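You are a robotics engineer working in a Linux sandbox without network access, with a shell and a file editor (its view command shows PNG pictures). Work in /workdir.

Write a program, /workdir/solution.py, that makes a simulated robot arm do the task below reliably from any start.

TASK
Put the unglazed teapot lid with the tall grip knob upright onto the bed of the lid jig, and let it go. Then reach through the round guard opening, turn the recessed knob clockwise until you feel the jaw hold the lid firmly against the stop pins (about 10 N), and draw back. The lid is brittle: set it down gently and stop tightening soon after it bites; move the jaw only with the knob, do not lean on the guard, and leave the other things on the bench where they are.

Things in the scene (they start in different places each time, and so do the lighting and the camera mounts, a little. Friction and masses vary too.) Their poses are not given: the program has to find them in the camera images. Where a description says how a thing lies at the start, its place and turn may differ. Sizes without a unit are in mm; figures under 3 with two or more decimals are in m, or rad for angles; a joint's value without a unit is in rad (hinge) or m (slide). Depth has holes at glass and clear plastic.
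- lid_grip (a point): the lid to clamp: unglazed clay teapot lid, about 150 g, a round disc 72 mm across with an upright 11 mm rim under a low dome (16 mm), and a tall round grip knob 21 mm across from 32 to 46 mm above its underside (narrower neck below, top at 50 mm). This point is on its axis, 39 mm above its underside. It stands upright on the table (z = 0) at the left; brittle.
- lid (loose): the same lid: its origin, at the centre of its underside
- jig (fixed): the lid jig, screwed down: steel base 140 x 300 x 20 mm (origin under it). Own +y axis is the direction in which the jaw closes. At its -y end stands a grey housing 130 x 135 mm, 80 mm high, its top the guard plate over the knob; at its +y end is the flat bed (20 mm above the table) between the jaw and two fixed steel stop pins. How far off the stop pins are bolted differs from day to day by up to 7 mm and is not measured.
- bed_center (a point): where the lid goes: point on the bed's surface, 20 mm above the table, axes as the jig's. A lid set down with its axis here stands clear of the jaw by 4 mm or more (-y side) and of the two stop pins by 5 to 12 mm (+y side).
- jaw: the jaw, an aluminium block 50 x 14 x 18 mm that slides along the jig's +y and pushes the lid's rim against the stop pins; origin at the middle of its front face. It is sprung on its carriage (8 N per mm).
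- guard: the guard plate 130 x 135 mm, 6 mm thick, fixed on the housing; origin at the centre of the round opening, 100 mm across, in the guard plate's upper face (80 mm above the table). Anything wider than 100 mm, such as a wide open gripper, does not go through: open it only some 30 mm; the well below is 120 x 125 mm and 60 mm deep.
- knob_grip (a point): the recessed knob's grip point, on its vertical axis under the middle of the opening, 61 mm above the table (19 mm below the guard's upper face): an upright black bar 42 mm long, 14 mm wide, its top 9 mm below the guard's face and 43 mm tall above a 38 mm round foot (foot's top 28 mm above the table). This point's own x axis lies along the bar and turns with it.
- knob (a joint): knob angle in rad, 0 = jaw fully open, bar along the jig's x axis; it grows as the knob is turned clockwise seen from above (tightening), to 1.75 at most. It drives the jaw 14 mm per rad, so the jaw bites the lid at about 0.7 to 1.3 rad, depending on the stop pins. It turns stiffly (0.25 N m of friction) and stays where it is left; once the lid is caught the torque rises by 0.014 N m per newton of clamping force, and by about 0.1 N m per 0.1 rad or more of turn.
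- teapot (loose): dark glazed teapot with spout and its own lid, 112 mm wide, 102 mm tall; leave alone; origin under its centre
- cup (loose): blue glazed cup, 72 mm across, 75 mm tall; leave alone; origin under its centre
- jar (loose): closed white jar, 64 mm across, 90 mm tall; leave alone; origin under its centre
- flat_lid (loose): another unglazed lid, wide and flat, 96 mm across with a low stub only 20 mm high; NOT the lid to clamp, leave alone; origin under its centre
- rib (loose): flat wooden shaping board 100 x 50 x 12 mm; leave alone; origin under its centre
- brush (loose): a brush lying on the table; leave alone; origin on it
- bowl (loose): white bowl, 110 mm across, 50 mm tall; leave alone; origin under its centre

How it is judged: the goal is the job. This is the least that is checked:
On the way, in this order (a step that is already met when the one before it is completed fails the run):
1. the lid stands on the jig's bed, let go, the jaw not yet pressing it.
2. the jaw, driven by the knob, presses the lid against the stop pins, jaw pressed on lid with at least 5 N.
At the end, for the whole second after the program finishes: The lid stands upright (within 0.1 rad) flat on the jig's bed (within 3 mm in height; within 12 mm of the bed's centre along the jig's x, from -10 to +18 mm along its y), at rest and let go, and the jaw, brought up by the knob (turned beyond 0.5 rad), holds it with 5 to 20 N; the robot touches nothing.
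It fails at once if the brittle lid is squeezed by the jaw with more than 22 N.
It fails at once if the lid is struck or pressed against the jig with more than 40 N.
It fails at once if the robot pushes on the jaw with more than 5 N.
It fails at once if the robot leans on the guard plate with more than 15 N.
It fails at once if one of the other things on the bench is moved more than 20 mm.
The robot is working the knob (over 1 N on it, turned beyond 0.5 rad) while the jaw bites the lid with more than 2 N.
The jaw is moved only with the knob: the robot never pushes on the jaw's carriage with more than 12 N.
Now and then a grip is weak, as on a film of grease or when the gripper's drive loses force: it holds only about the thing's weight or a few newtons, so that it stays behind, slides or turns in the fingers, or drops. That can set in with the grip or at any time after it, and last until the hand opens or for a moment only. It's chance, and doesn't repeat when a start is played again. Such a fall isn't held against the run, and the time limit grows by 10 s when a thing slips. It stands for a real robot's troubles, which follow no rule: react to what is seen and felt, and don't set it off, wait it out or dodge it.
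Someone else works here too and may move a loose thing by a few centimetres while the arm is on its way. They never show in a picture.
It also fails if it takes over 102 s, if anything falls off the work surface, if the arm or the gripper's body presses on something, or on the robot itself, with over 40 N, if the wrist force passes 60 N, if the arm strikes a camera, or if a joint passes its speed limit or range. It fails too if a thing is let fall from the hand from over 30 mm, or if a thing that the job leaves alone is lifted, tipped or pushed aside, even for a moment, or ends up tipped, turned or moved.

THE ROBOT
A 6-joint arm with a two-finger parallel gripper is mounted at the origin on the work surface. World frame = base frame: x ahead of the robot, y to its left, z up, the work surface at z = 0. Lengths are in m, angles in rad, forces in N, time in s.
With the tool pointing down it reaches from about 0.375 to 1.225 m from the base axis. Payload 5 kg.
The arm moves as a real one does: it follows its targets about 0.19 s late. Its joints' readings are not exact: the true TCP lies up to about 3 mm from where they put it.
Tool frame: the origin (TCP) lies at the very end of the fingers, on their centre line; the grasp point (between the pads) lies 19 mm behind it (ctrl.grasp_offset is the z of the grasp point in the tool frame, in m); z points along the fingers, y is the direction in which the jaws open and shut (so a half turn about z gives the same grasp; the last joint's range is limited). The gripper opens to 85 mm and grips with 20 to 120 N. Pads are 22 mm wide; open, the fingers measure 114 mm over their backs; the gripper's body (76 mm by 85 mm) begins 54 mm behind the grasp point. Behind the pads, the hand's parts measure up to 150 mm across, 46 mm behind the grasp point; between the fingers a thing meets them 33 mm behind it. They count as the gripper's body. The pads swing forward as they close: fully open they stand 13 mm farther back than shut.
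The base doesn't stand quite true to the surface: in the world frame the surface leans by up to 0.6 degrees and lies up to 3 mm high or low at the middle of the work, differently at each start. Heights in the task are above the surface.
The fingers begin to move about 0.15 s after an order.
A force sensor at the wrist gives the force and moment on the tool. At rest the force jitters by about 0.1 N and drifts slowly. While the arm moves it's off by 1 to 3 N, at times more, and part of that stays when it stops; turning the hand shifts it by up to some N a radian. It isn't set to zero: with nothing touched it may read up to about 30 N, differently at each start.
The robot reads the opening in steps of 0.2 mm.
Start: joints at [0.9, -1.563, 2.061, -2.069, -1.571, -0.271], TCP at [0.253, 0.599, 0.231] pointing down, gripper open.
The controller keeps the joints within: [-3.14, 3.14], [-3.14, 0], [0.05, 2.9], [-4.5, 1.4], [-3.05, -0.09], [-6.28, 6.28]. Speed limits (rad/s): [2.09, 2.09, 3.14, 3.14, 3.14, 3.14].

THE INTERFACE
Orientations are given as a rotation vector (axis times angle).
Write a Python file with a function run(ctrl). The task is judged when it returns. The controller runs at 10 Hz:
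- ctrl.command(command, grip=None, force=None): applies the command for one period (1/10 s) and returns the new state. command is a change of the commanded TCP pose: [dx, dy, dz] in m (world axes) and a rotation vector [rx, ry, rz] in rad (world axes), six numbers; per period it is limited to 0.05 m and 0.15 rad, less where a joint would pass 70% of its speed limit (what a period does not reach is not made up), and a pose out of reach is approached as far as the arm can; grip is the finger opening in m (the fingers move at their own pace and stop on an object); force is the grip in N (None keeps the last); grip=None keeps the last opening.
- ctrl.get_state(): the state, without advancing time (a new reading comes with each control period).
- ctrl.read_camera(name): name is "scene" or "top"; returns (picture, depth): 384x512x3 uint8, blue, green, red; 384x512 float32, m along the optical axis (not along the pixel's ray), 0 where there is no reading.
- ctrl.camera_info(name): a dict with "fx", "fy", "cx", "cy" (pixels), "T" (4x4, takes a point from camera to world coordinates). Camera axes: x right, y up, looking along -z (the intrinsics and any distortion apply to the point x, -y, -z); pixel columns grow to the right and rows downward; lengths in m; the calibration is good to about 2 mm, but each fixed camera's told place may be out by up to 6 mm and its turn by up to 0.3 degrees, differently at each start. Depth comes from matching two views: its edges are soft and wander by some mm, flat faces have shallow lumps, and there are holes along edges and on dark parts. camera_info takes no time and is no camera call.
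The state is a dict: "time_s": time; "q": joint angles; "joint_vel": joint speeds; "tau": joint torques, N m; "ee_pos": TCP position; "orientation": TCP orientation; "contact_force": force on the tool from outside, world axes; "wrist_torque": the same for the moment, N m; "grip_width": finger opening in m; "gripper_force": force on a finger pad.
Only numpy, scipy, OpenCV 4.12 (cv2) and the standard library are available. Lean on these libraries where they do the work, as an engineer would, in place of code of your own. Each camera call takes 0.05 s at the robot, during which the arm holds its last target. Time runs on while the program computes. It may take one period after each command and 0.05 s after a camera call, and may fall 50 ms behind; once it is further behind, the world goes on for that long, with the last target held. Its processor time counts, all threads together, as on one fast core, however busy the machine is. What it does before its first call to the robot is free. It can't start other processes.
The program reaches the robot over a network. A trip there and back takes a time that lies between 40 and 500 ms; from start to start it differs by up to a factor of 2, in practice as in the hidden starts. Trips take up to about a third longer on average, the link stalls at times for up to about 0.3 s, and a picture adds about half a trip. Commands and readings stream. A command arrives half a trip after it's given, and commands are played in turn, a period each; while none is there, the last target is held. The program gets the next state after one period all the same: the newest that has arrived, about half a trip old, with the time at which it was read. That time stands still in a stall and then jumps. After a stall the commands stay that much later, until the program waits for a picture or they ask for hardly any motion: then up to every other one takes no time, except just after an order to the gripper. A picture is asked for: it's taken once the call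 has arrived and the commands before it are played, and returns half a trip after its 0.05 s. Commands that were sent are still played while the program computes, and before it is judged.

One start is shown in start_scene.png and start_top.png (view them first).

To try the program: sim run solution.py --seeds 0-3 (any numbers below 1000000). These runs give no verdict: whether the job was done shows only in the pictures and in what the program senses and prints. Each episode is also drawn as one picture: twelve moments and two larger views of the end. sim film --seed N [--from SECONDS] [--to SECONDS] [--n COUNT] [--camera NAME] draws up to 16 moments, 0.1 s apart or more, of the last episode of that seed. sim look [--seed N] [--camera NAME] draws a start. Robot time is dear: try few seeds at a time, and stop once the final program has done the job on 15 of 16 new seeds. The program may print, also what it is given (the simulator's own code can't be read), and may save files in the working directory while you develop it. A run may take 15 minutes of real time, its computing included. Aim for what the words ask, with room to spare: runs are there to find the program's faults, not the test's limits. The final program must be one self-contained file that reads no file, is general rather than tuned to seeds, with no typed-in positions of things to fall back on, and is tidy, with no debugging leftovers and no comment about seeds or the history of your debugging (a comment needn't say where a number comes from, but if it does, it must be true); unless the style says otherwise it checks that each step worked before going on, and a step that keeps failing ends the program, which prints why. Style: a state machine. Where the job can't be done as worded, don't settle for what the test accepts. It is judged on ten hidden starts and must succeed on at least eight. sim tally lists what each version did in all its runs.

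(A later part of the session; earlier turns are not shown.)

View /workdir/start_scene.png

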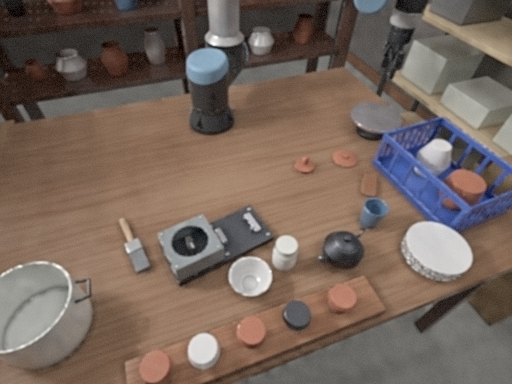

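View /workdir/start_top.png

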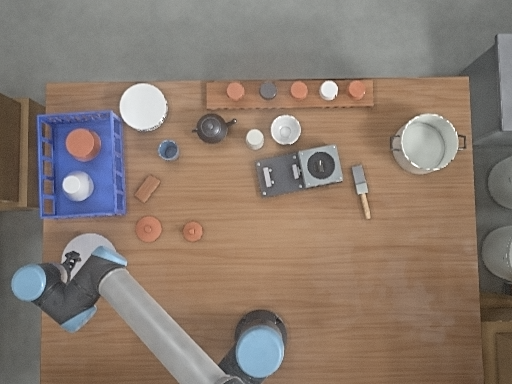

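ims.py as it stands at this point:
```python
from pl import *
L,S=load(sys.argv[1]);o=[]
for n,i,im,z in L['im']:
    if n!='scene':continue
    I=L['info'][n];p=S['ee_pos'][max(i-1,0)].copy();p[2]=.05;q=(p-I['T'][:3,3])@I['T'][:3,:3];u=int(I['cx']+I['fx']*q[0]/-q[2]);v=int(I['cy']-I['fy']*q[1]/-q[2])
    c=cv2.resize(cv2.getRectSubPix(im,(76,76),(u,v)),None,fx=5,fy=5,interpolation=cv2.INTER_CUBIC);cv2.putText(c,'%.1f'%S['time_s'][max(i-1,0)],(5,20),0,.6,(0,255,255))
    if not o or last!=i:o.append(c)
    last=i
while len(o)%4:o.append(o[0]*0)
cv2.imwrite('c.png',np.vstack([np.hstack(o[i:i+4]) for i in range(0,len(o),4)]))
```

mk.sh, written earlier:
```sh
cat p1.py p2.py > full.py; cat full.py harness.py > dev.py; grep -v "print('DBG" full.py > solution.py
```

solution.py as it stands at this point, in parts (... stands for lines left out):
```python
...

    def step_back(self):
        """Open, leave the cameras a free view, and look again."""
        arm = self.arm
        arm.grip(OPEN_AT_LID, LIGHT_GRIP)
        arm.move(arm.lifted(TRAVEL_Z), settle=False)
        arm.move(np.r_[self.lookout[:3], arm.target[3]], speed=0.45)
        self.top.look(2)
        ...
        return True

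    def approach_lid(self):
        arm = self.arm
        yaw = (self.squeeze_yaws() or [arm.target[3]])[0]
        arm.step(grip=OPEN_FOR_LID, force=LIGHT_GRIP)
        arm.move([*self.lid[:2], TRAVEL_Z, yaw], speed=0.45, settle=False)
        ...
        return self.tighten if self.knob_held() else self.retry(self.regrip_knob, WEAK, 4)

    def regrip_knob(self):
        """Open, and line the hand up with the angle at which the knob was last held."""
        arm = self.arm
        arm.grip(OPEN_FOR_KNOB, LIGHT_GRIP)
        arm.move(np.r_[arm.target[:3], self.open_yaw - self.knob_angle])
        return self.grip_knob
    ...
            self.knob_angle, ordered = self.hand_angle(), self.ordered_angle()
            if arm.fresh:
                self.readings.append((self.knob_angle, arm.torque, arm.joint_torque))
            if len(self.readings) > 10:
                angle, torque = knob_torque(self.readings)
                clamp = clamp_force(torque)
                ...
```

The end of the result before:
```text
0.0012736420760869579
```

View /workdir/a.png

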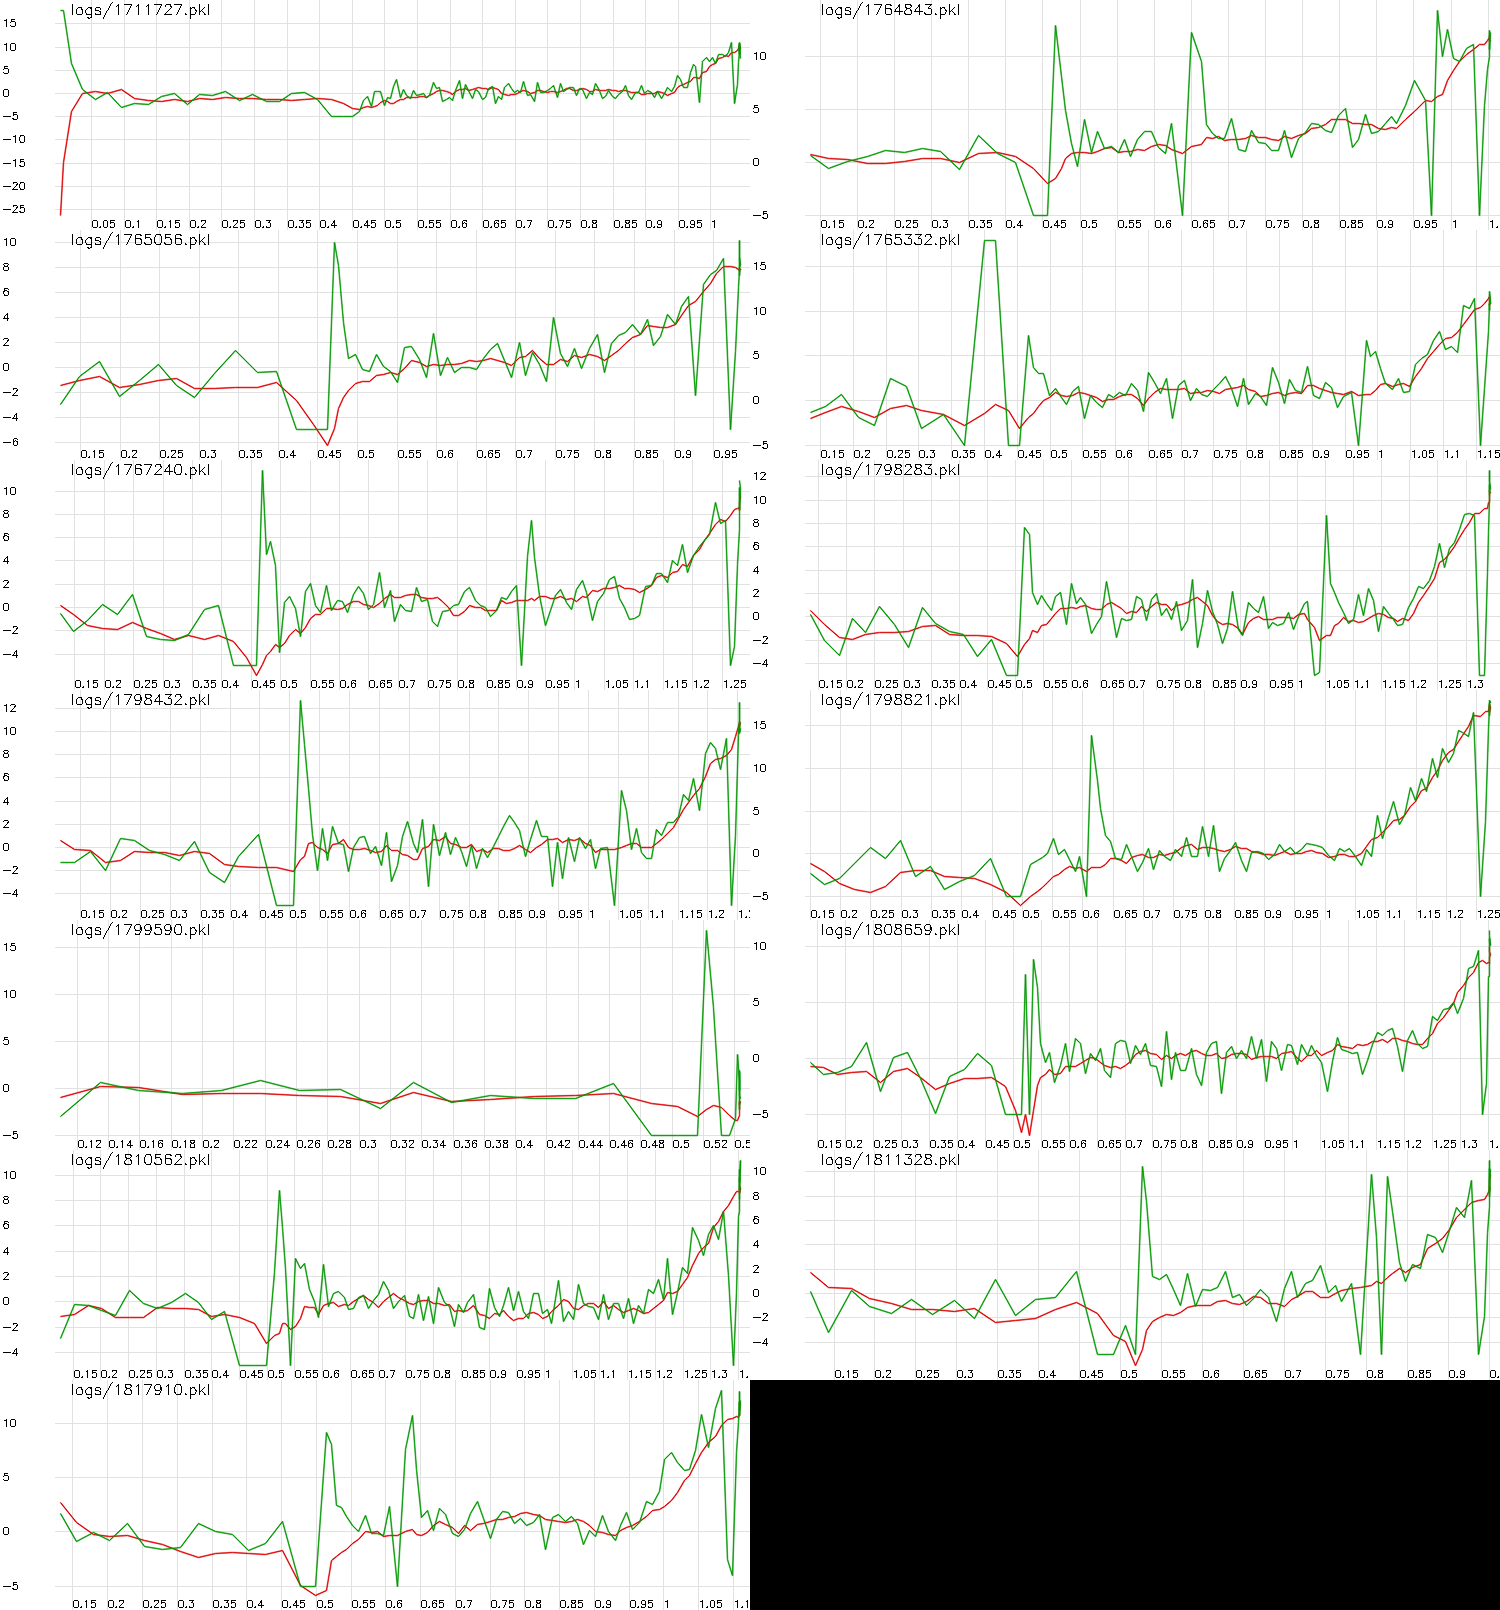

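```bash
cd /workdir; python3 - <<'E'
def sub(s,a,b):
    assert s.count(a)==1,(s.count(a),a); return s.replace(a,b)
s=open('p2.py').read()
s=sub(s,'''        """Open, and line the hand up with the angle at which the knob was last held."""
        arm = self.arm
''','''        """Open, and take the knob a little short of where it was last held, so that the bite is felt anew."""
        arm = self.arm
        self.knob_angle = max(0.0, self.knob_angle - 0.1)
''')
s=sub(s,'''        arm = self.arm
        while self.knob_held():''','''        arm = self.arm
        enough = max(10, len(self.readings) + 3)
        while self.knob_held():''')
s=sub(s,"if len(self.readings) > 10:","if len(self.readings) > enough:")
open('p2.py','w').write(s)
E
sh mk.sh; cat > inject.py <<'E'


_step = Arm.step
_init = Job.__init__
def _i(self, ctrl):
    _init(self, ctrl); Arm.job = self; Arm.n = {'drop': 0, 'knob': 0}
Job.__init__ = _i
def _s(self, target=None, grip=None, force=None):
    J, n = Arm.job, Arm.n
    bed = on_jig(J.jig[J.scene], [0, BED_Y]) + J.offset[J.scene]
    d = np.linalg.norm(self.pose[:2] - bed)
    if n['drop'] == 0 and abs(self.width - .02) < .002 and self.pose[2] > .06 and d < DIST: n['drop'] = 1; print('INJECT drop', self.time, d)
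    if 0 < n['drop'] < 5:
        grip = 0.026 if n['drop'] < 4 else 0.0; n['drop'] += 1
    if n['knob'] == 0 and len(J.readings) > 30 and clamp_force(knob_torque(J.readings)[1]) > 3: n['knob'] = 1; print('INJECT knob', self.time); grip = .019
    _step(self, target, grip, force)
Arm.step = _s
E
for d in 0.004 0.09; do (cat full.py; echo "DIST=$d"; cat inject.py harness.py) > inj_$d.py; done
sim run dev.py --seeds 5,6 | grep -v "DBG table\|DBG aim"; sim run inj_0.004.py --seeds 12; sim run inj_0.09.py --seeds 13,14
```

```text
seed 5: ran (54.98 s, 0.18 s of it while the program computed)
  peaks (forces smoothed over 0.04 s; joint_speed as a share of its limit): {'wrist_N': 10.74, 'joint_speed': 0.37}
  printed:
    DBG touch 27.425 -0.0001256911063360136 5.063014328206388
    DBG inspect 30.6167 [-0.0003 -0.0011] 0.022942058825370273 [-0.0033 -0.0014]
    DBG knob 38.3417 0.01316 [-0.  0.] [-3.0962 -0.463   4.958 ]
    DBG clamp 50.4083 9.8913224565718 1.0717086368475996 [0.0006 0.0009]
    DBG final 53.125 top [0.0006 0.1464]
    Done: the lid is clamped with about 10 N, knob at 1.07 rad.
    log /workdir/logs/1844743.pkl
seed 6: ran (50.98 s, 0.16 s of it while the program computed)
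  peaks (forces smoothed over 0.04 s; joint_speed as a share of its limit): {'wrist_N': 7.92, 'joint_speed': 0.37}
  printed:
    DBG touch 23.2917 -0.0002623163092231734 3.3555708835687463
    DBG inspect 26.1833 [-0.0004  0.0016] 0.021129090270627496 [-0.002  -0.0016]
    DBG knob 33.1 0.013394999999999999 [0.     0.0001] [-2.5893  2.9976  6.2465]
    DBG clamp 46.6917 10.694244164891057 1.2076640792295308 [0.0002 0.0005]
    DBG final 49.4 top [-0.0004  0.1489]
    Done: the lid is clamped with about 11 N, knob at 1.21 rad.
    log /workdir/logs/1844232.pkl
seed 5 drawn, picture: /workdir/pics/film_23_5.png
seed 6 drawn, picture: /workdir/pics/film_23_6.png
2 run
seed 12: ran (84.84 s, 0.2 s of it while the program computed)
  peaks (forces smoothed over 0.04 s; joint_speed as a share of its limit): {'wrist_N': 10.73, 'joint_speed': 0.53}
  printed:
    DBG table 11.25 [0.5608 0.2934] [-0.0011  0.0009] [-0.0004  0.0027] [ 0.0006 -0.004 ] (np.float64(1.3782752361956698), np.float64(2.949071562990566))
    INJECT drop 15.5417 0.0020928715901364207
    DBG aim 15.7417 0.062 [-0.0232  0.0044] sag 0.025965033693203285
    Trying again: the lid slipped out of the fingers.
    DBG aim 34.9 0.062 [-0.0013  0.0008] sag -0.0019157277051431582
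    DBG touch 44.2 0.00013472097152492785 2.6547119840455036
    DBG inspect 47.3 [ 0.0022 -0.0013] 0.021830692232473706 [-0.0027 -0.0038]
    DBG inspect 56.2 [-0.0003  0.    ] 0.022400453848771887 [-0.0027 -0.0034]
    DBG knob 63.275 0.01316 [0. 0.] [-3.0622  1.0468  6.6657]
    INJECT knob 71.875
    Trying again: the grip on the knob does not hold.
    DBG knob 76.7667 0.01363 [0.0004 0.0006] [-1.431   3.4662 10.2401]
    DBG clamp 80.675 10.67574491593613 1.0043504372483674 [0.0005 0.0008]
    DBG final 83.175 top [0.0003 0.1454]
    Done: the lid is clamped with about 11 N, knob at 1.00 rad.
    log /workdir/logs/1863591.pkl
seed 12 drawn, picture: /workdir/pics/film_24_12.png
1 run
seed 13: ran (109.78 s, 0.56 s of it while the program computed)
  peaks (forces smoothed over 0.04 s; joint_speed as a share of its limit): {'wrist_N': 10.54, 'joint_speed': 0.47}; upsets: ['lid was moved 32 mm at 2.2 s']
  printed:
    DBG table 12.6 [0.4698 0.2724] [ 0.0053 -0.0018] [0.0035 0.0008] [-0.0053 -0.0011] (np.float64(1.4292538632434075), np.float64(3.000050190038304))
    Trying again: the lid slipped out of the fingers.
    DBG table 30.6833 [0.4723 0.2681] [ 0.0043 -0.0002] [ 0.0053 -0.0018] [-0.0035 -0.0037] (np.float64(1.4292538632434075), np.float64(3.000050190038304))
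    INJECT drop 33.7833 0.07761507134437219
    Trying again: the lid slipped out of the fingers.
    DBG aim 53.4917 0.062 [-0.0027  0.0029] sag 0.0005933589509608955
    DBG touch 62.9167 0.00011729236540491267 3.632583085012024
    DBG inspect 66.225 [-0.0034  0.0006] 0.019722709474459768 [-0.0048  0.0044]
    DBG inspect 75.8917 [-0.0003  0.0003] 0.0222433491233507 [-0.0054  0.0022]
    DBG knob 83.2333 0.012924999999999999 [-0.     -0.0003] [-5.4806 -3.9398  7.3868]
    INJECT knob 96.9167
    Trying again: the grip on the knob does not hold.
    DBG knob 102.0417 0.01363 [ 0.0001 -0.0001] [-1.2548  2.7448  9.9567]
    DBG clamp 105.125 8.590249200062937 1.3508863518715177 [ 0.0002 -0.0001]
    DBG final 107.9167 top [0.0004 0.1503]
    Done: the lid is clamped with about 9 N, knob at 1.35 rad.
    log /workdir/logs/1889551.pkl
seed 14: ran (81.08 s, 0.38 s of it while the program computed)
  peaks (forces smoothed over 0.04 s; joint_speed as a share of its limit): {'wrist_N': 12.18, 'joint_speed': 0.55}
  printed:
    DBG table 12.25 [0.6088 0.3443] [ 0.0026 -0.0008] [-0.0001  0.0001] [ 0.0001 -0.0002] (np.float64(1.7912507577177805), np.float64(3.3620470845126773))
    INJECT drop 16.8 0.08035403091579028
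    Trying again: the lid slipped out of the fingers.
    DBG aim 37.4667 0.062 [ 0.0042 -0.003 ] sag -0.000938957618114758
    DBG touch 46.8417 0.00012534869680005944 4.181457044544658
    DBG inspect 49.9417 [ 0.0001 -0.0005] 0.015727608591877842 [0.0002 0.0002]
    DBG knob 57.4 0.012924999999999999 [ 0.     -0.0002] [-1.9831 -1.673   3.998 ]
    INJECT knob 68.8167
    Trying again: the grip on the knob does not hold.
    DBG knob 73.3167 0.01363 [-0.     -0.0002] [-2.4014  2.2636  6.9453]
    DBG clamp 76.7167 12.120689535002802 1.1849344577212846 [-0.     -0.0002]
    DBG final 79.3083 top [0.0002 0.1486]
    Done: the lid is clamped with about 12 N, knob at 1.18 rad.
    log /workdir/logs/1881525.pkl
seed 13 drawn, picture: /workdir/pics/film_26_13.png
seed 14 drawn, picture: /workdir/pics/film_26_14.png
2 run
```

View /workdir/pics/film_26_13.png

```bash
cd /workdir; python3 ims.py logs/1889551.pkl; python3 pl.py logs/1889551.pkl 10 64; sim tally; cat solution.py | sed -n '/^class Job/,$p'
```

View /workdir/c.png

View /workdir/a.png

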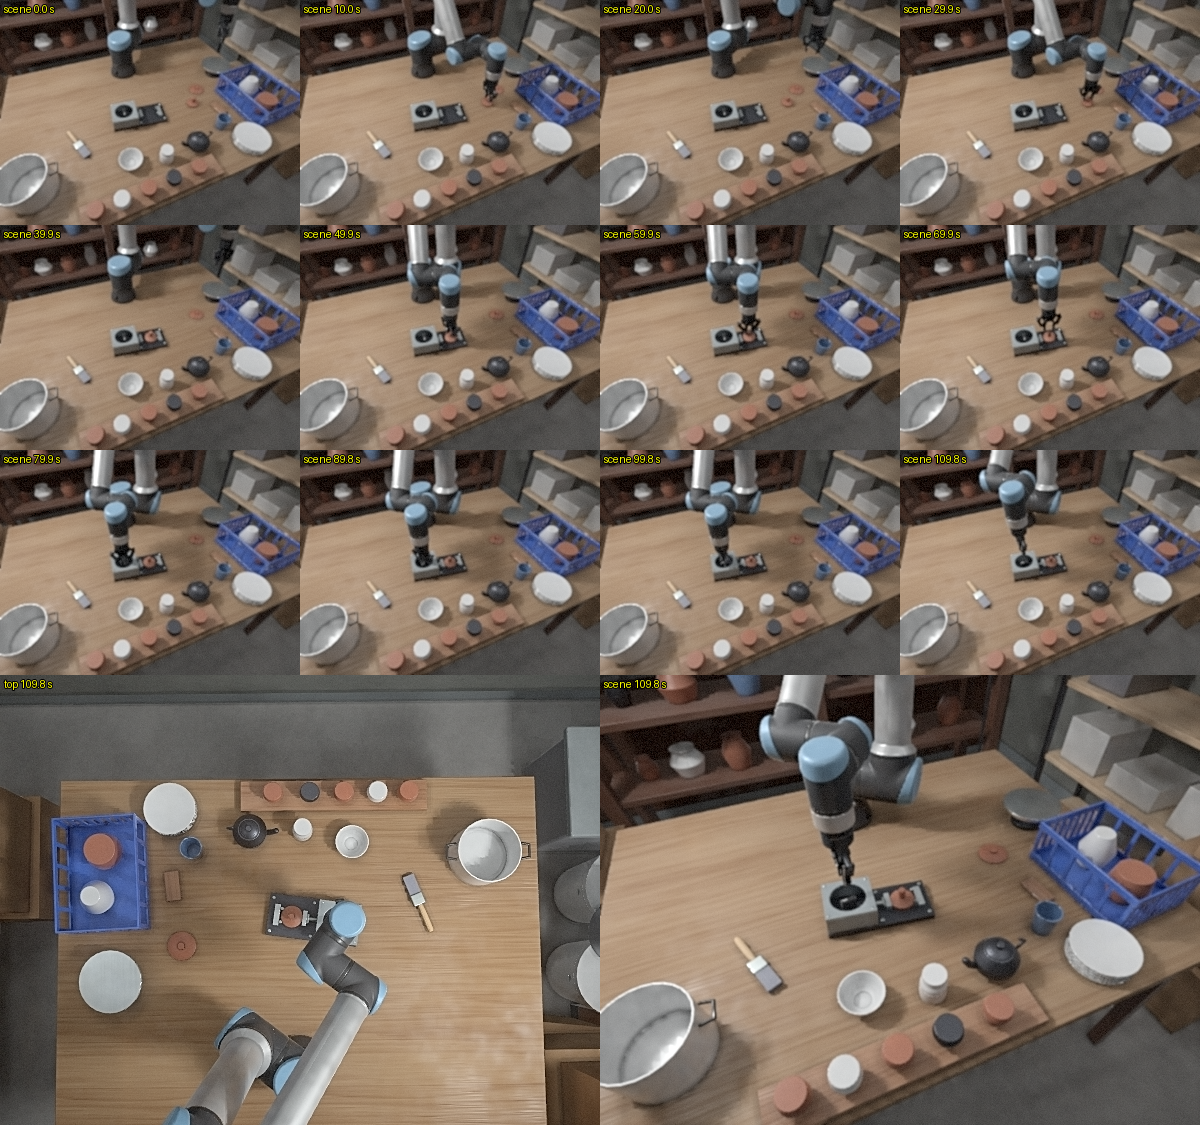

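```text
version 1, cap.py: 1 runs, on seeds 0; peak wrist force 0 N, highest fall 0 mm, largest shift of a thing to be left alone 0 mm
version 2, cap.py: 7 runs, on seeds 1-7; peak wrist force 0 N, highest fall 0 mm, largest shift of a thing to be left alone 0 mm
version 3, dev.py: 1 runs, on seeds 3; peak wrist force 17 N, highest fall 0 mm, largest shift of a thing to be left alone 0 mm
version 4, dev.py: 4 runs, on seeds 0-2,4; peak wrist force 44 N, highest fall 0 mm, largest shift of a thing to be left alone 0 mm
version 5, dev.py: 8 runs, on seeds 2,5-11; peak wrist force 11 N, highest fall 0 mm, largest shift of a thing to be left alone 0 mm
version 6, dev.py: 2 runs, on seeds 5-6; peak wrist force 11 N, highest fall 0 mm, largest shift of a thing to be left alone 0 mm
version 7, inj_0.004.py: 1 runs, on seeds 12; peak wrist force 11 N, highest fall 18 mm, largest shift of a thing to be left alone 0 mm
version 8, inj_0.09.py: 2 runs, on seeds 13-14; peak wrist force 12 N, highest fall 20 mm, largest shift of a thing to be left alone 0 mm
The program as it stands hasn't run.
class Job:
    """The state machine. Each state is a method that returns the next state, or None when done."""

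    def __init__(self, ctrl):
        self.ctrl = ctrl
        self.top, self.scene = Camera(ctrl, "top"), Camera(ctrl, "scene")
        self.arm = None
        self.lookout = None     # hand pose that leaves the cameras a free view
        self.setbacks = Counter()
        self.jig = {}           # camera -> the jig as that camera sees it
        self.offset = {}        # camera -> what to add to its x, y to get the hand's
        self.lid = None         # x, y for the hand, and the level on which the lid stands
        self.scene_sees_lid = False
        self.lid_yaw = None     # hand yaw wanted for the holding grip
        self.yaws = None        # hand yaws for the two squeezes
        self.obstacles = None   # points on other things, in the hand's x, y
        self.bed_z = None       # fingertip height at which the held lid meets the bed
        self.placed_at = None   # where the hand let go of the lid, until the top camera has seen it
        self.corrections = 0    # times the lid has been slid to the bed's centre
        self.knob_xy = None
        self.open_yaw = None    # hand yaw at knob angle 0
        self.knob_angle = 0.0   # where the knob was when it was last held
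        self.no_force = None    # wrist force with nothing touched
        self.readings = []      # (knob angle, wrist moment, last joint's torque) while turning
        self.clamp = None

    def run(self):
        state = self.find_jig
        while state:
            state = state()

    def retry(self, state, why, limit=3):
        """Go on with state after a setback, unless that setback keeps happening."""
        self.setbacks[why] += 1
        if self.setbacks[why] > limit:
            raise Failure(why)
        print(f"Trying again: {why}.")
        return state

    def jig_yaw(self):
        return nearest_yaw(self.jig[self.top][2], self.arm.target[3])

    def lid_lost(self):
        return self.arm.width < LID_KNOB - 0.006

    def tie(self, cam, offset):
        """Set one camera's offset to the hand, and the other's through the jig that both see."""
        opening = self.jig[cam][:2] + offset
        self.offset = {each: opening - jig[:2] for each, jig in self.jig.items()}

    def obstacles_seen(self, cam, below):
        """Raised points other than the lid, in the hand's x, y."""
        points = cam.obstacles(below) + at_height(self.offset[cam], 0.0)
        return points[np.linalg.norm(points[:, :2] - self.lid[:2], axis=1) > LID_R + 0.006]

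    # ------------------------------------------------ finding things

    def find_jig(self):
        for cam in (self.top, self.scene):
            cam.look()
            self.jig[cam] = find_jig(cam)
        top, scene = self.jig[self.top], self.jig[self.scene]
        if top is None or scene is None:
            return self.retry(self.find_jig, "the jig is not seen")
        if np.linalg.norm(top[:2] - scene[:2]) > 0.03 or abs(wrapped(top[2] - scene[2], 2 * np.pi)) > 0.05:
            return self.retry(self.find_jig, "the cameras disagree about the jig")
        self.tie(self.scene, 0.4 * (top[:2] - scene[:2]))

        # The cameras' heights are less certain than the bench's, so they count for half.
        plane = (self.top.plane + self.scene.plane) / 2
        height = plane @ [*scene[:2], 1]
        plane[2] += np.clip(height / 2, -0.004, 0.004) - height
        self.arm = Arm(self.ctrl, plane)
        self.lookout = self.arm.target.copy()
        return self.find_lid

    def step_back(self):
        """Open, leave the cameras a free view, and look again."""
        arm = self.arm
        arm.grip(OPEN_AT_LID, LIGHT_GRIP)
        arm.move(arm.lifted(TRAVEL_Z), settle=False)
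        arm.move(np.r_[self.lookout[:3], arm.target[3]], speed=0.45)
        self.top.look(2)
        self.scene.look()
        return self.find_lid

    def find_lid(self):
        jig = self.jig[self.top]
        for cam in (self.top, self.scene):
            seen = find_lid(cam, (0.0, BED_Z + 0.008))
            if seen is not None:
                break
        else:
            return self.retry(self.step_back, "no upright lid with a tall knob is seen", 2)
        local = turned(seen[:2] + self.offset[cam] - self.offset[self.top] - jig[:2], -jig[2])
        on_base = abs(local[0]) < 0.07 + LID_R and 0 < local[1] < 0.23 + LID_R
        self.lid = at_height(seen[:2] + self.offset[cam], BED_Z if on_base else 0.0)
        self.lid_yaw = jig[2]
        self.scene_sees_lid = not on_base and find_lid(
            self.scene, (0.0,), self.lid[:2] - self.offset[self.scene], 0.025) is not None
        if on_base:
            # A lid that fell here may lean on an edge: go for its knob, and close along the lean to right it.
            base = lid_base_height(cam, seen[:2], BED_Z)
            lean = lid_knob(cam, seen[:2], seen[2]) - seen[:2]
            if cam is self.top and np.linalg.norm(lean) > 0.008:
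                self.lid += np.r_[lean, np.clip(base - BED_Z, -0.008, 0.010)]
                self.lid_yaw = np.arctan2(lean[1], lean[0]) + np.pi / 2
        self.obstacles = np.vstack([self.obstacles_seen(cam, 0.15) for cam in (self.top, self.scene)])
        return self.approach_lid

    # ------------------------------------------------ picking the lid up

    def squeeze_yaws(self):
        """After a miss the squeezes change order, as the fingers forgive more across the pads than along them."""
        yaws = plan_squeezes(self.obstacles, self.lid[:2], self.lid[2] + HOLD_Z, self.arm.target[3], self.lid_yaw)
        return yaws[::-1] if yaws and self.setbacks[MISSED] % 2 else yaws

    def follow_lid(self):
        """Look at the lid again, as it may have been moved. False if it is gone."""
        self.scene.look()
        if not self.scene_sees_lid:
            return True
        seen = find_lid(self.scene, (0.0,), self.lid[:2] - self.offset[self.scene], 0.09)
        if seen is None:
            return False
        xy = seen[:2] + self.offset[self.scene]
        self.lid[:2] = xy if np.linalg.norm(xy - self.lid[:2]) > 0.008 else (xy + self.lid[:2]) / 2
        return True

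    def approach_lid(self):
        arm = self.arm
        yaw = (self.squeeze_yaws() or [arm.target[3]])[0]
        arm.step(grip=OPEN_FOR_LID, force=LIGHT_GRIP)
        arm.move([*self.lid[:2], TRAVEL_Z, yaw], speed=0.45, settle=False)
        arm.move(arm.lifted(HOVER_Z))
        if not self.follow_lid():
            return self.retry(self.step_back, MOVED)
        self.obstacles = np.vstack([self.obstacles, self.obstacles_seen(self.scene, HOVER_Z - 0.02)])
        self.yaws = self.squeeze_yaws()
        if self.yaws is None:
            return self.retry(self.step_back, "there is no room for the hand beside the lid", 2)
        return self.lower_to_lid

    def lower_to_lid(self):
        arm = self.arm
        above = np.r_[self.lid[:2], HOVER_Z, self.yaws[0]]
        if np.linalg.norm(above[:2] - arm.target[:2]) > 0.005 or abs(above[3] - arm.target[3]) > 0.05:
            arm.move(above, settle=False)
        arm.move([*self.lid[:2], self.lid[2] + OVER_Z, self.yaws[0]])
        if not self.follow_lid():
            return self.retry(self.step_back, MOVED)
        if np.linalg.norm(self.lid[:2] - arm.target[:2]) > 0.010:
            arm.move(arm.lifted(HOVER_Z), settle=False)
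            return self.retry(self.approach_lid, MOVED)
        if not arm.move([*self.lid[:2], self.lid[2] + HOLD_Z, self.yaws[0]], 0.045, stop=arm.feeler(6)):
            arm.move(arm.lifted(self.lid[2] + OVER_Z))
            return self.retry(self.step_back, "the fingers met something on the way down to the lid")
        return self.grasp_lid

    def grasp_lid(self):
        """Squeeze the knob from two directions, which brings the lid's axis onto the hand's."""
        arm = self.arm
        arm.grip(0.0, LIGHT_GRIP)
        if not self.lid_lost() and self.yaws[1] != self.yaws[0]:
            arm.grip(OPEN_AT_LID)
            arm.move(np.r_[arm.target[:3], self.yaws[1]])
            arm.grip(0.0)
        if abs(arm.width - LID_KNOB) > 0.004:
            return self.retry(self.step_back, MISSED)
        if self.lid[2] == 0:
            self.scene.look()
            seen = fit_lid(self.scene, arm.target[:2] - self.offset[self.scene], 0.0)
            if seen is not None:
                self.tie(self.scene, arm.target[:2] - seen)
        return self.carry_lid

    def carry_lid(self):
        arm = self.arm
        bed = on_jig(self.jig[self.scene], [0, BED_Y]) + self.offset[self.scene]
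        way = np.linspace(arm.target[:2], bed, 30)
        under = np.linalg.norm(self.obstacles[:, None, :2] - way, axis=2).min(axis=1) < LID_R + 0.012
        height = max(JAW_Z + 0.024, self.obstacles[under, 2].max(initial=0) + 0.015) + HOLD_Z
        if (arm.move(arm.lifted(height), 0.12, stop=self.lid_lost, settle=False)
                and arm.move([*bed, height, self.jig_yaw()], 0.22, stop=self.lid_lost)):
            return self.aim_lid
        return self.retry(self.step_back, SLIPPED)

    # ------------------------------------------------ setting it down

    def aim_lid(self):
        """See the held lid and the jig in the same camera, and bring the lid over the bed's centre."""
        arm, cam = self.arm, self.scene
        cam.look(2)
        base = arm.target[2] - HOLD_Z
        expected = arm.target[:2] - self.offset[cam]
        seen = next(iter(lid_candidates(cam, base, expected, 0.03)), None)
        seen = None if seen is None else fit_lid(cam, seen, base)
        if self.lid_lost():
            return self.retry(self.step_back, SLIPPED)
        self.bed_z = BED_Z + HOLD_Z
        shift = (0.0, 0.003, -0.003, 0.0)[self.setbacks[SNAGGED]]
        if seen is None:
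            print("The held lid is not seen: setting it down by feel.")
        else:
            sag = base - lid_base_height(cam, seen, base)
            if sag > 0.003:
                # It has slid down in the fingers, so it lies further along the line of sight.
                self.bed_z += sag
                seen += (seen - cam.pose[:2, 3]) * sag / (cam.pose[2, 3] - base)
                shift = 0.0
            self.tie(cam, 0.7 * (arm.target[:2] - seen) + 0.3 * self.offset[cam])
        bed = on_jig(self.jig[cam], [0, BED_Y + shift]) + self.offset[cam]
        if arm.move([*bed, self.bed_z + JAW_Z - BED_Z + 0.006, arm.target[3]], 0.06, stop=self.lid_lost):
            return self.set_lid_down
        return self.retry(self.step_back, SLIPPED)

    def set_lid_down(self):
        """Lower the lid until the bed is felt, the command never far ahead of the last reading."""
        arm = self.arm
        arm.wait(0.2)
        free = [arm.force[2]]
        while arm.force[2] - np.median(free[-15:]) < 2.0 and arm.pose[2] > self.bed_z - 0.006:
            if self.lid_lost():
                return self.retry(self.step_back, SLIPPED)
            free.append(arm.force[2])
            rate, lead = (0.007, 0.003) if arm.target[2] > self.bed_z + 0.0055 else (0.0014, 0.0007)
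            arm.step(arm.lifted(min(arm.target[2], max(arm.target[2] - rate * DT, arm.pose[2] - lead))))
        touch = arm.pose[2]
        if touch > self.bed_z + 0.009:
            arm.move(arm.lifted(JAW_Z + 0.024 + HOLD_Z), 0.06)
            return self.retry(self.aim_lid, SNAGGED)
        arm.step(arm.lifted(touch))
        self.placed_at = arm.target[:2].copy()
        return self.release_lid

    def release_lid(self):
        arm = self.arm
        if arm.grip(OPEN_AT_LID) < LID_KNOB + 0.010:
            return self.retry(self.release_lid, "the fingers do not open")
        arm.move(arm.lifted(HOVER_Z), 0.2, settle=False)
        arm.step(grip=OPEN_FOR_KNOB)
        aside = arm.target[:2] + turned([0, -BED_Y - 0.05], self.jig[self.top][2])
        arm.move([*aside, HOVER_Z, self.jig_yaw() - self.knob_angle])
        return self.inspect_lid

    def inspect_lid(self):
        """Check the lid's place with the top camera, which this also ties to the hand."""
        cam, jig = self.top, self.jig[self.top]
        cam.look(2)
        seen = find_lid(cam, (BED_Z,), on_jig(jig, [0, BED_Y]), 0.03)
        if seen is None:
            return self.retry(self.step_back, ASTRAY)
        error = turned(seen[:2] - jig[:2], -jig[2]) - [0, BED_Y]
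        if abs(error[0]) > 0.010 or not -0.006 < error[1] < 0.012:
            return self.retry(self.step_back, ASTRAY)
        if self.placed_at is not None:
            self.tie(cam, self.placed_at - seen[:2])
            self.placed_at = None
        self.lid = at_height(seen[:2] + self.offset[cam], BED_Z)
        if abs(error[0]) > (0.0013, 0.0025, np.inf)[self.corrections]:
            return self.centre_lid
        self.knob_xy = jig[:2] + self.offset[cam]
        return self.reach_in

    def centre_lid(self):
        """Slide the lid to the bed's centre, so that the jaw will bring it against both stop pins."""
        arm = self.arm
        self.corrections += 1
        arm.step(grip=OPEN_AT_LID)
        arm.move([*self.lid[:2], HOVER_Z, self.jig_yaw()], settle=False)
        arm.move(arm.lifted(BED_Z + OVER_Z))
        if arm.move(arm.lifted(BED_Z + HOLD_Z), 0.045, stop=arm.feeler(6)):
            arm.grip(0.0, LIGHT_GRIP)
            middle = on_jig(self.jig[self.top], [0, BED_Y]) + self.offset[self.top]
            arm.move([*middle, arm.target[2] + 0.0003, arm.target[3]], 0.008, stop=arm.feeler(10))
        return self.release_lid

    # ------------------------------------------------ clamping it

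    def reach_in(self):
        arm = self.arm
        self.open_yaw = self.jig_yaw()
        arm.move([*self.knob_xy, HOVER_Z - 0.02, self.open_yaw - self.knob_angle], settle=False)
        arm.move(arm.lifted(GUARD_Z + 0.005))
        if abs(arm.width - OPEN_FOR_KNOB) < 0.003 and arm.move(arm.lifted(KNOB_Z), 0.03, stop=arm.feeler(5)):
            return self.grip_knob
        arm.move(arm.lifted(HOVER_Z), 0.1)
        arm.grip(OPEN_FOR_KNOB)
        return self.retry(self.reach_in, "the fingers do not get down beside the knob", 1)

    def hand_angle(self):
        """The knob angle that the hand's last reading stands for."""
        return self.open_yaw - self.arm.pose[3]

    def ordered_angle(self):
        return self.open_yaw - self.arm.target[3]

    def follow_knob(self, angle=None, grip=None, force=None):
        """One period of turning to an angle, giving way to forces so as to stay on the knob's axis."""
        arm = self.arm
        load = arm.force - self.no_force
        give = np.clip(GIVE * np.sign(load) * np.maximum(np.abs(load) - 1.5, 0), -1.5e-4, 1.5e-4) * arm.fresh
        yaw = arm.target[3] if angle is None else self.open_yaw - angle
        arm.step(np.r_[arm.target[:3] + give, yaw], grip, force)
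        return np.linalg.norm(load)

    def knob_held(self):
        return abs(self.arm.width - BAR_WIDTH) < 0.0025 and self.arm.state["gripper_force"] > LIGHT_GRIP

    def grip_knob(self):
        """Close slowly, letting the bar centre the hand, and only then grip firmly."""
        arm = self.arm
        arm.wait(0.3)
        self.no_force = arm.force
        opening, load, deadline = 0.022, 0.0, arm.time + 7
        while opening > BAR_WIDTH - 0.005 and arm.time < deadline:
            opening -= 0.0006 if load < 8 and arm.fresh else 0.0
            load = self.follow_knob(grip=opening, force=LIGHT_GRIP)
        deadline = arm.time + 1.5
        while arm.state["gripper_force"] < 0.8 * KNOB_GRIP and arm.time < deadline:
            self.follow_knob(grip=0.0, force=KNOB_GRIP)
        return self.tighten if self.knob_held() else self.retry(self.regrip_knob, WEAK, 4)

    def regrip_knob(self):
        """Open, and take the knob a little short of where it was last held, so that the bite is felt anew."""
        arm = self.arm
        self.knob_angle = max(0.0, self.knob_angle - 0.1)
        arm.grip(OPEN_FOR_KNOB, LIGHT_GRIP)
        arm.move(np.r_[arm.target[:3], self.open_yaw - self.knob_angle])
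        return self.grip_knob

    def tighten(self):
        """Turn until the torque, with what the commands under way will add, stands for the wanted force."""
        arm = self.arm
        enough = max(10, len(self.readings) + 3)
        while self.knob_held():
            self.knob_angle, ordered = self.hand_angle(), self.ordered_angle()
            if arm.fresh:
                self.readings.append((self.knob_angle, arm.torque, arm.joint_torque))
            if len(self.readings) > enough:
                angle, torque = knob_torque(self.readings)
                clamp = clamp_force(torque)
                if self.knob_angle < FREE_TURN:
                    if clamp > 2 * CLAMP:
                        raise Failure("the knob jams before the jaw can have reached the lid")
                elif clamp > 4 and clamp + CLAMP_PER_RAD * (ordered - angle) > CLAMP:
                    return self.check_clamp
            if self.knob_angle > FULL_TURN:
                raise Failure("the knob is near its end and the jaw has not met the lid")
            rate, lead = (0.2, 0.2) if ordered < FREE_TURN - 0.1 else (0.08, 0.065)
            if self.follow_knob(max(ordered, min(ordered + rate * DT, self.knob_angle + lead))) > 35:
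                return self.retry(self.regrip_knob, "the hand binds on the knob")
        return self.retry(self.regrip_knob, WEAK, 4)

    def check_clamp(self):
        """Measure the clamping force at rest, and trim it."""
        arm = self.arm
        torques, deadline = [], arm.time + 3
        while len(torques) < 10:
            self.follow_knob()
            if not self.knob_held():
                return self.retry(self.regrip_knob, WEAK, 4)
            self.knob_angle = self.hand_angle()
            if arm.fresh and (abs(self.ordered_angle() - self.knob_angle) < 0.003 or arm.time > deadline):
                torques.append(arm.joint_torque)
        self.clamp = clamp_force(np.mean(torques[2:]))
        if self.clamp > CLAMP_HIGH:
            # Back well off: the torque tells the force only when the knob was last driven forward.
            arm.move(arm.target + [0, 0, 0, self.clamp / CLAMP_PER_RAD])
            return self.retry(self.tighten, "the jaw presses the lid too hard")
        if self.clamp < 4:
            return self.retry(self.tighten, "the jaw has not bitten yet", 6)
        if self.clamp < CLAMP_LOW:
            arm.move(arm.target - [0, 0, 0, (CLAMP - self.clamp) / CLAMP_PER_RAD], settle=False)
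            return self.retry(self.check_clamp, "the jaw does not hold the lid firmly yet", 5)
        return self.withdraw

    def withdraw(self):
        arm = self.arm
        if arm.grip(OPEN_FOR_KNOB, LIGHT_GRIP) < BAR_WIDTH + 0.010:
            return self.retry(self.withdraw, "the fingers do not open")
        if not arm.move(arm.lifted(HOVER_Z + 0.02), 0.1, stop=arm.feeler(10)):
            arm.halt()
            return self.retry(self.withdraw, "the hand catches on its way out")
        return self.final_check

    def final_check(self):
        for cam in (self.top, self.scene):
            cam.look()
            seen = find_lid(cam, (BED_Z,), on_jig(self.jig[cam], [0, BED_Y]), 0.025)
            if seen is not None:
                print(f"Done: the lid is clamped with about {self.clamp:.0f} N, knob at {self.knob_angle:.2f} rad.")
                return None
        return self.retry(self.final_check, "the clamped lid is not seen on the bed", 1)


def run(ctrl):
    try:
        Job(ctrl).run()
    except Failure as why:
        print(f"Stopped: {why}.")
```

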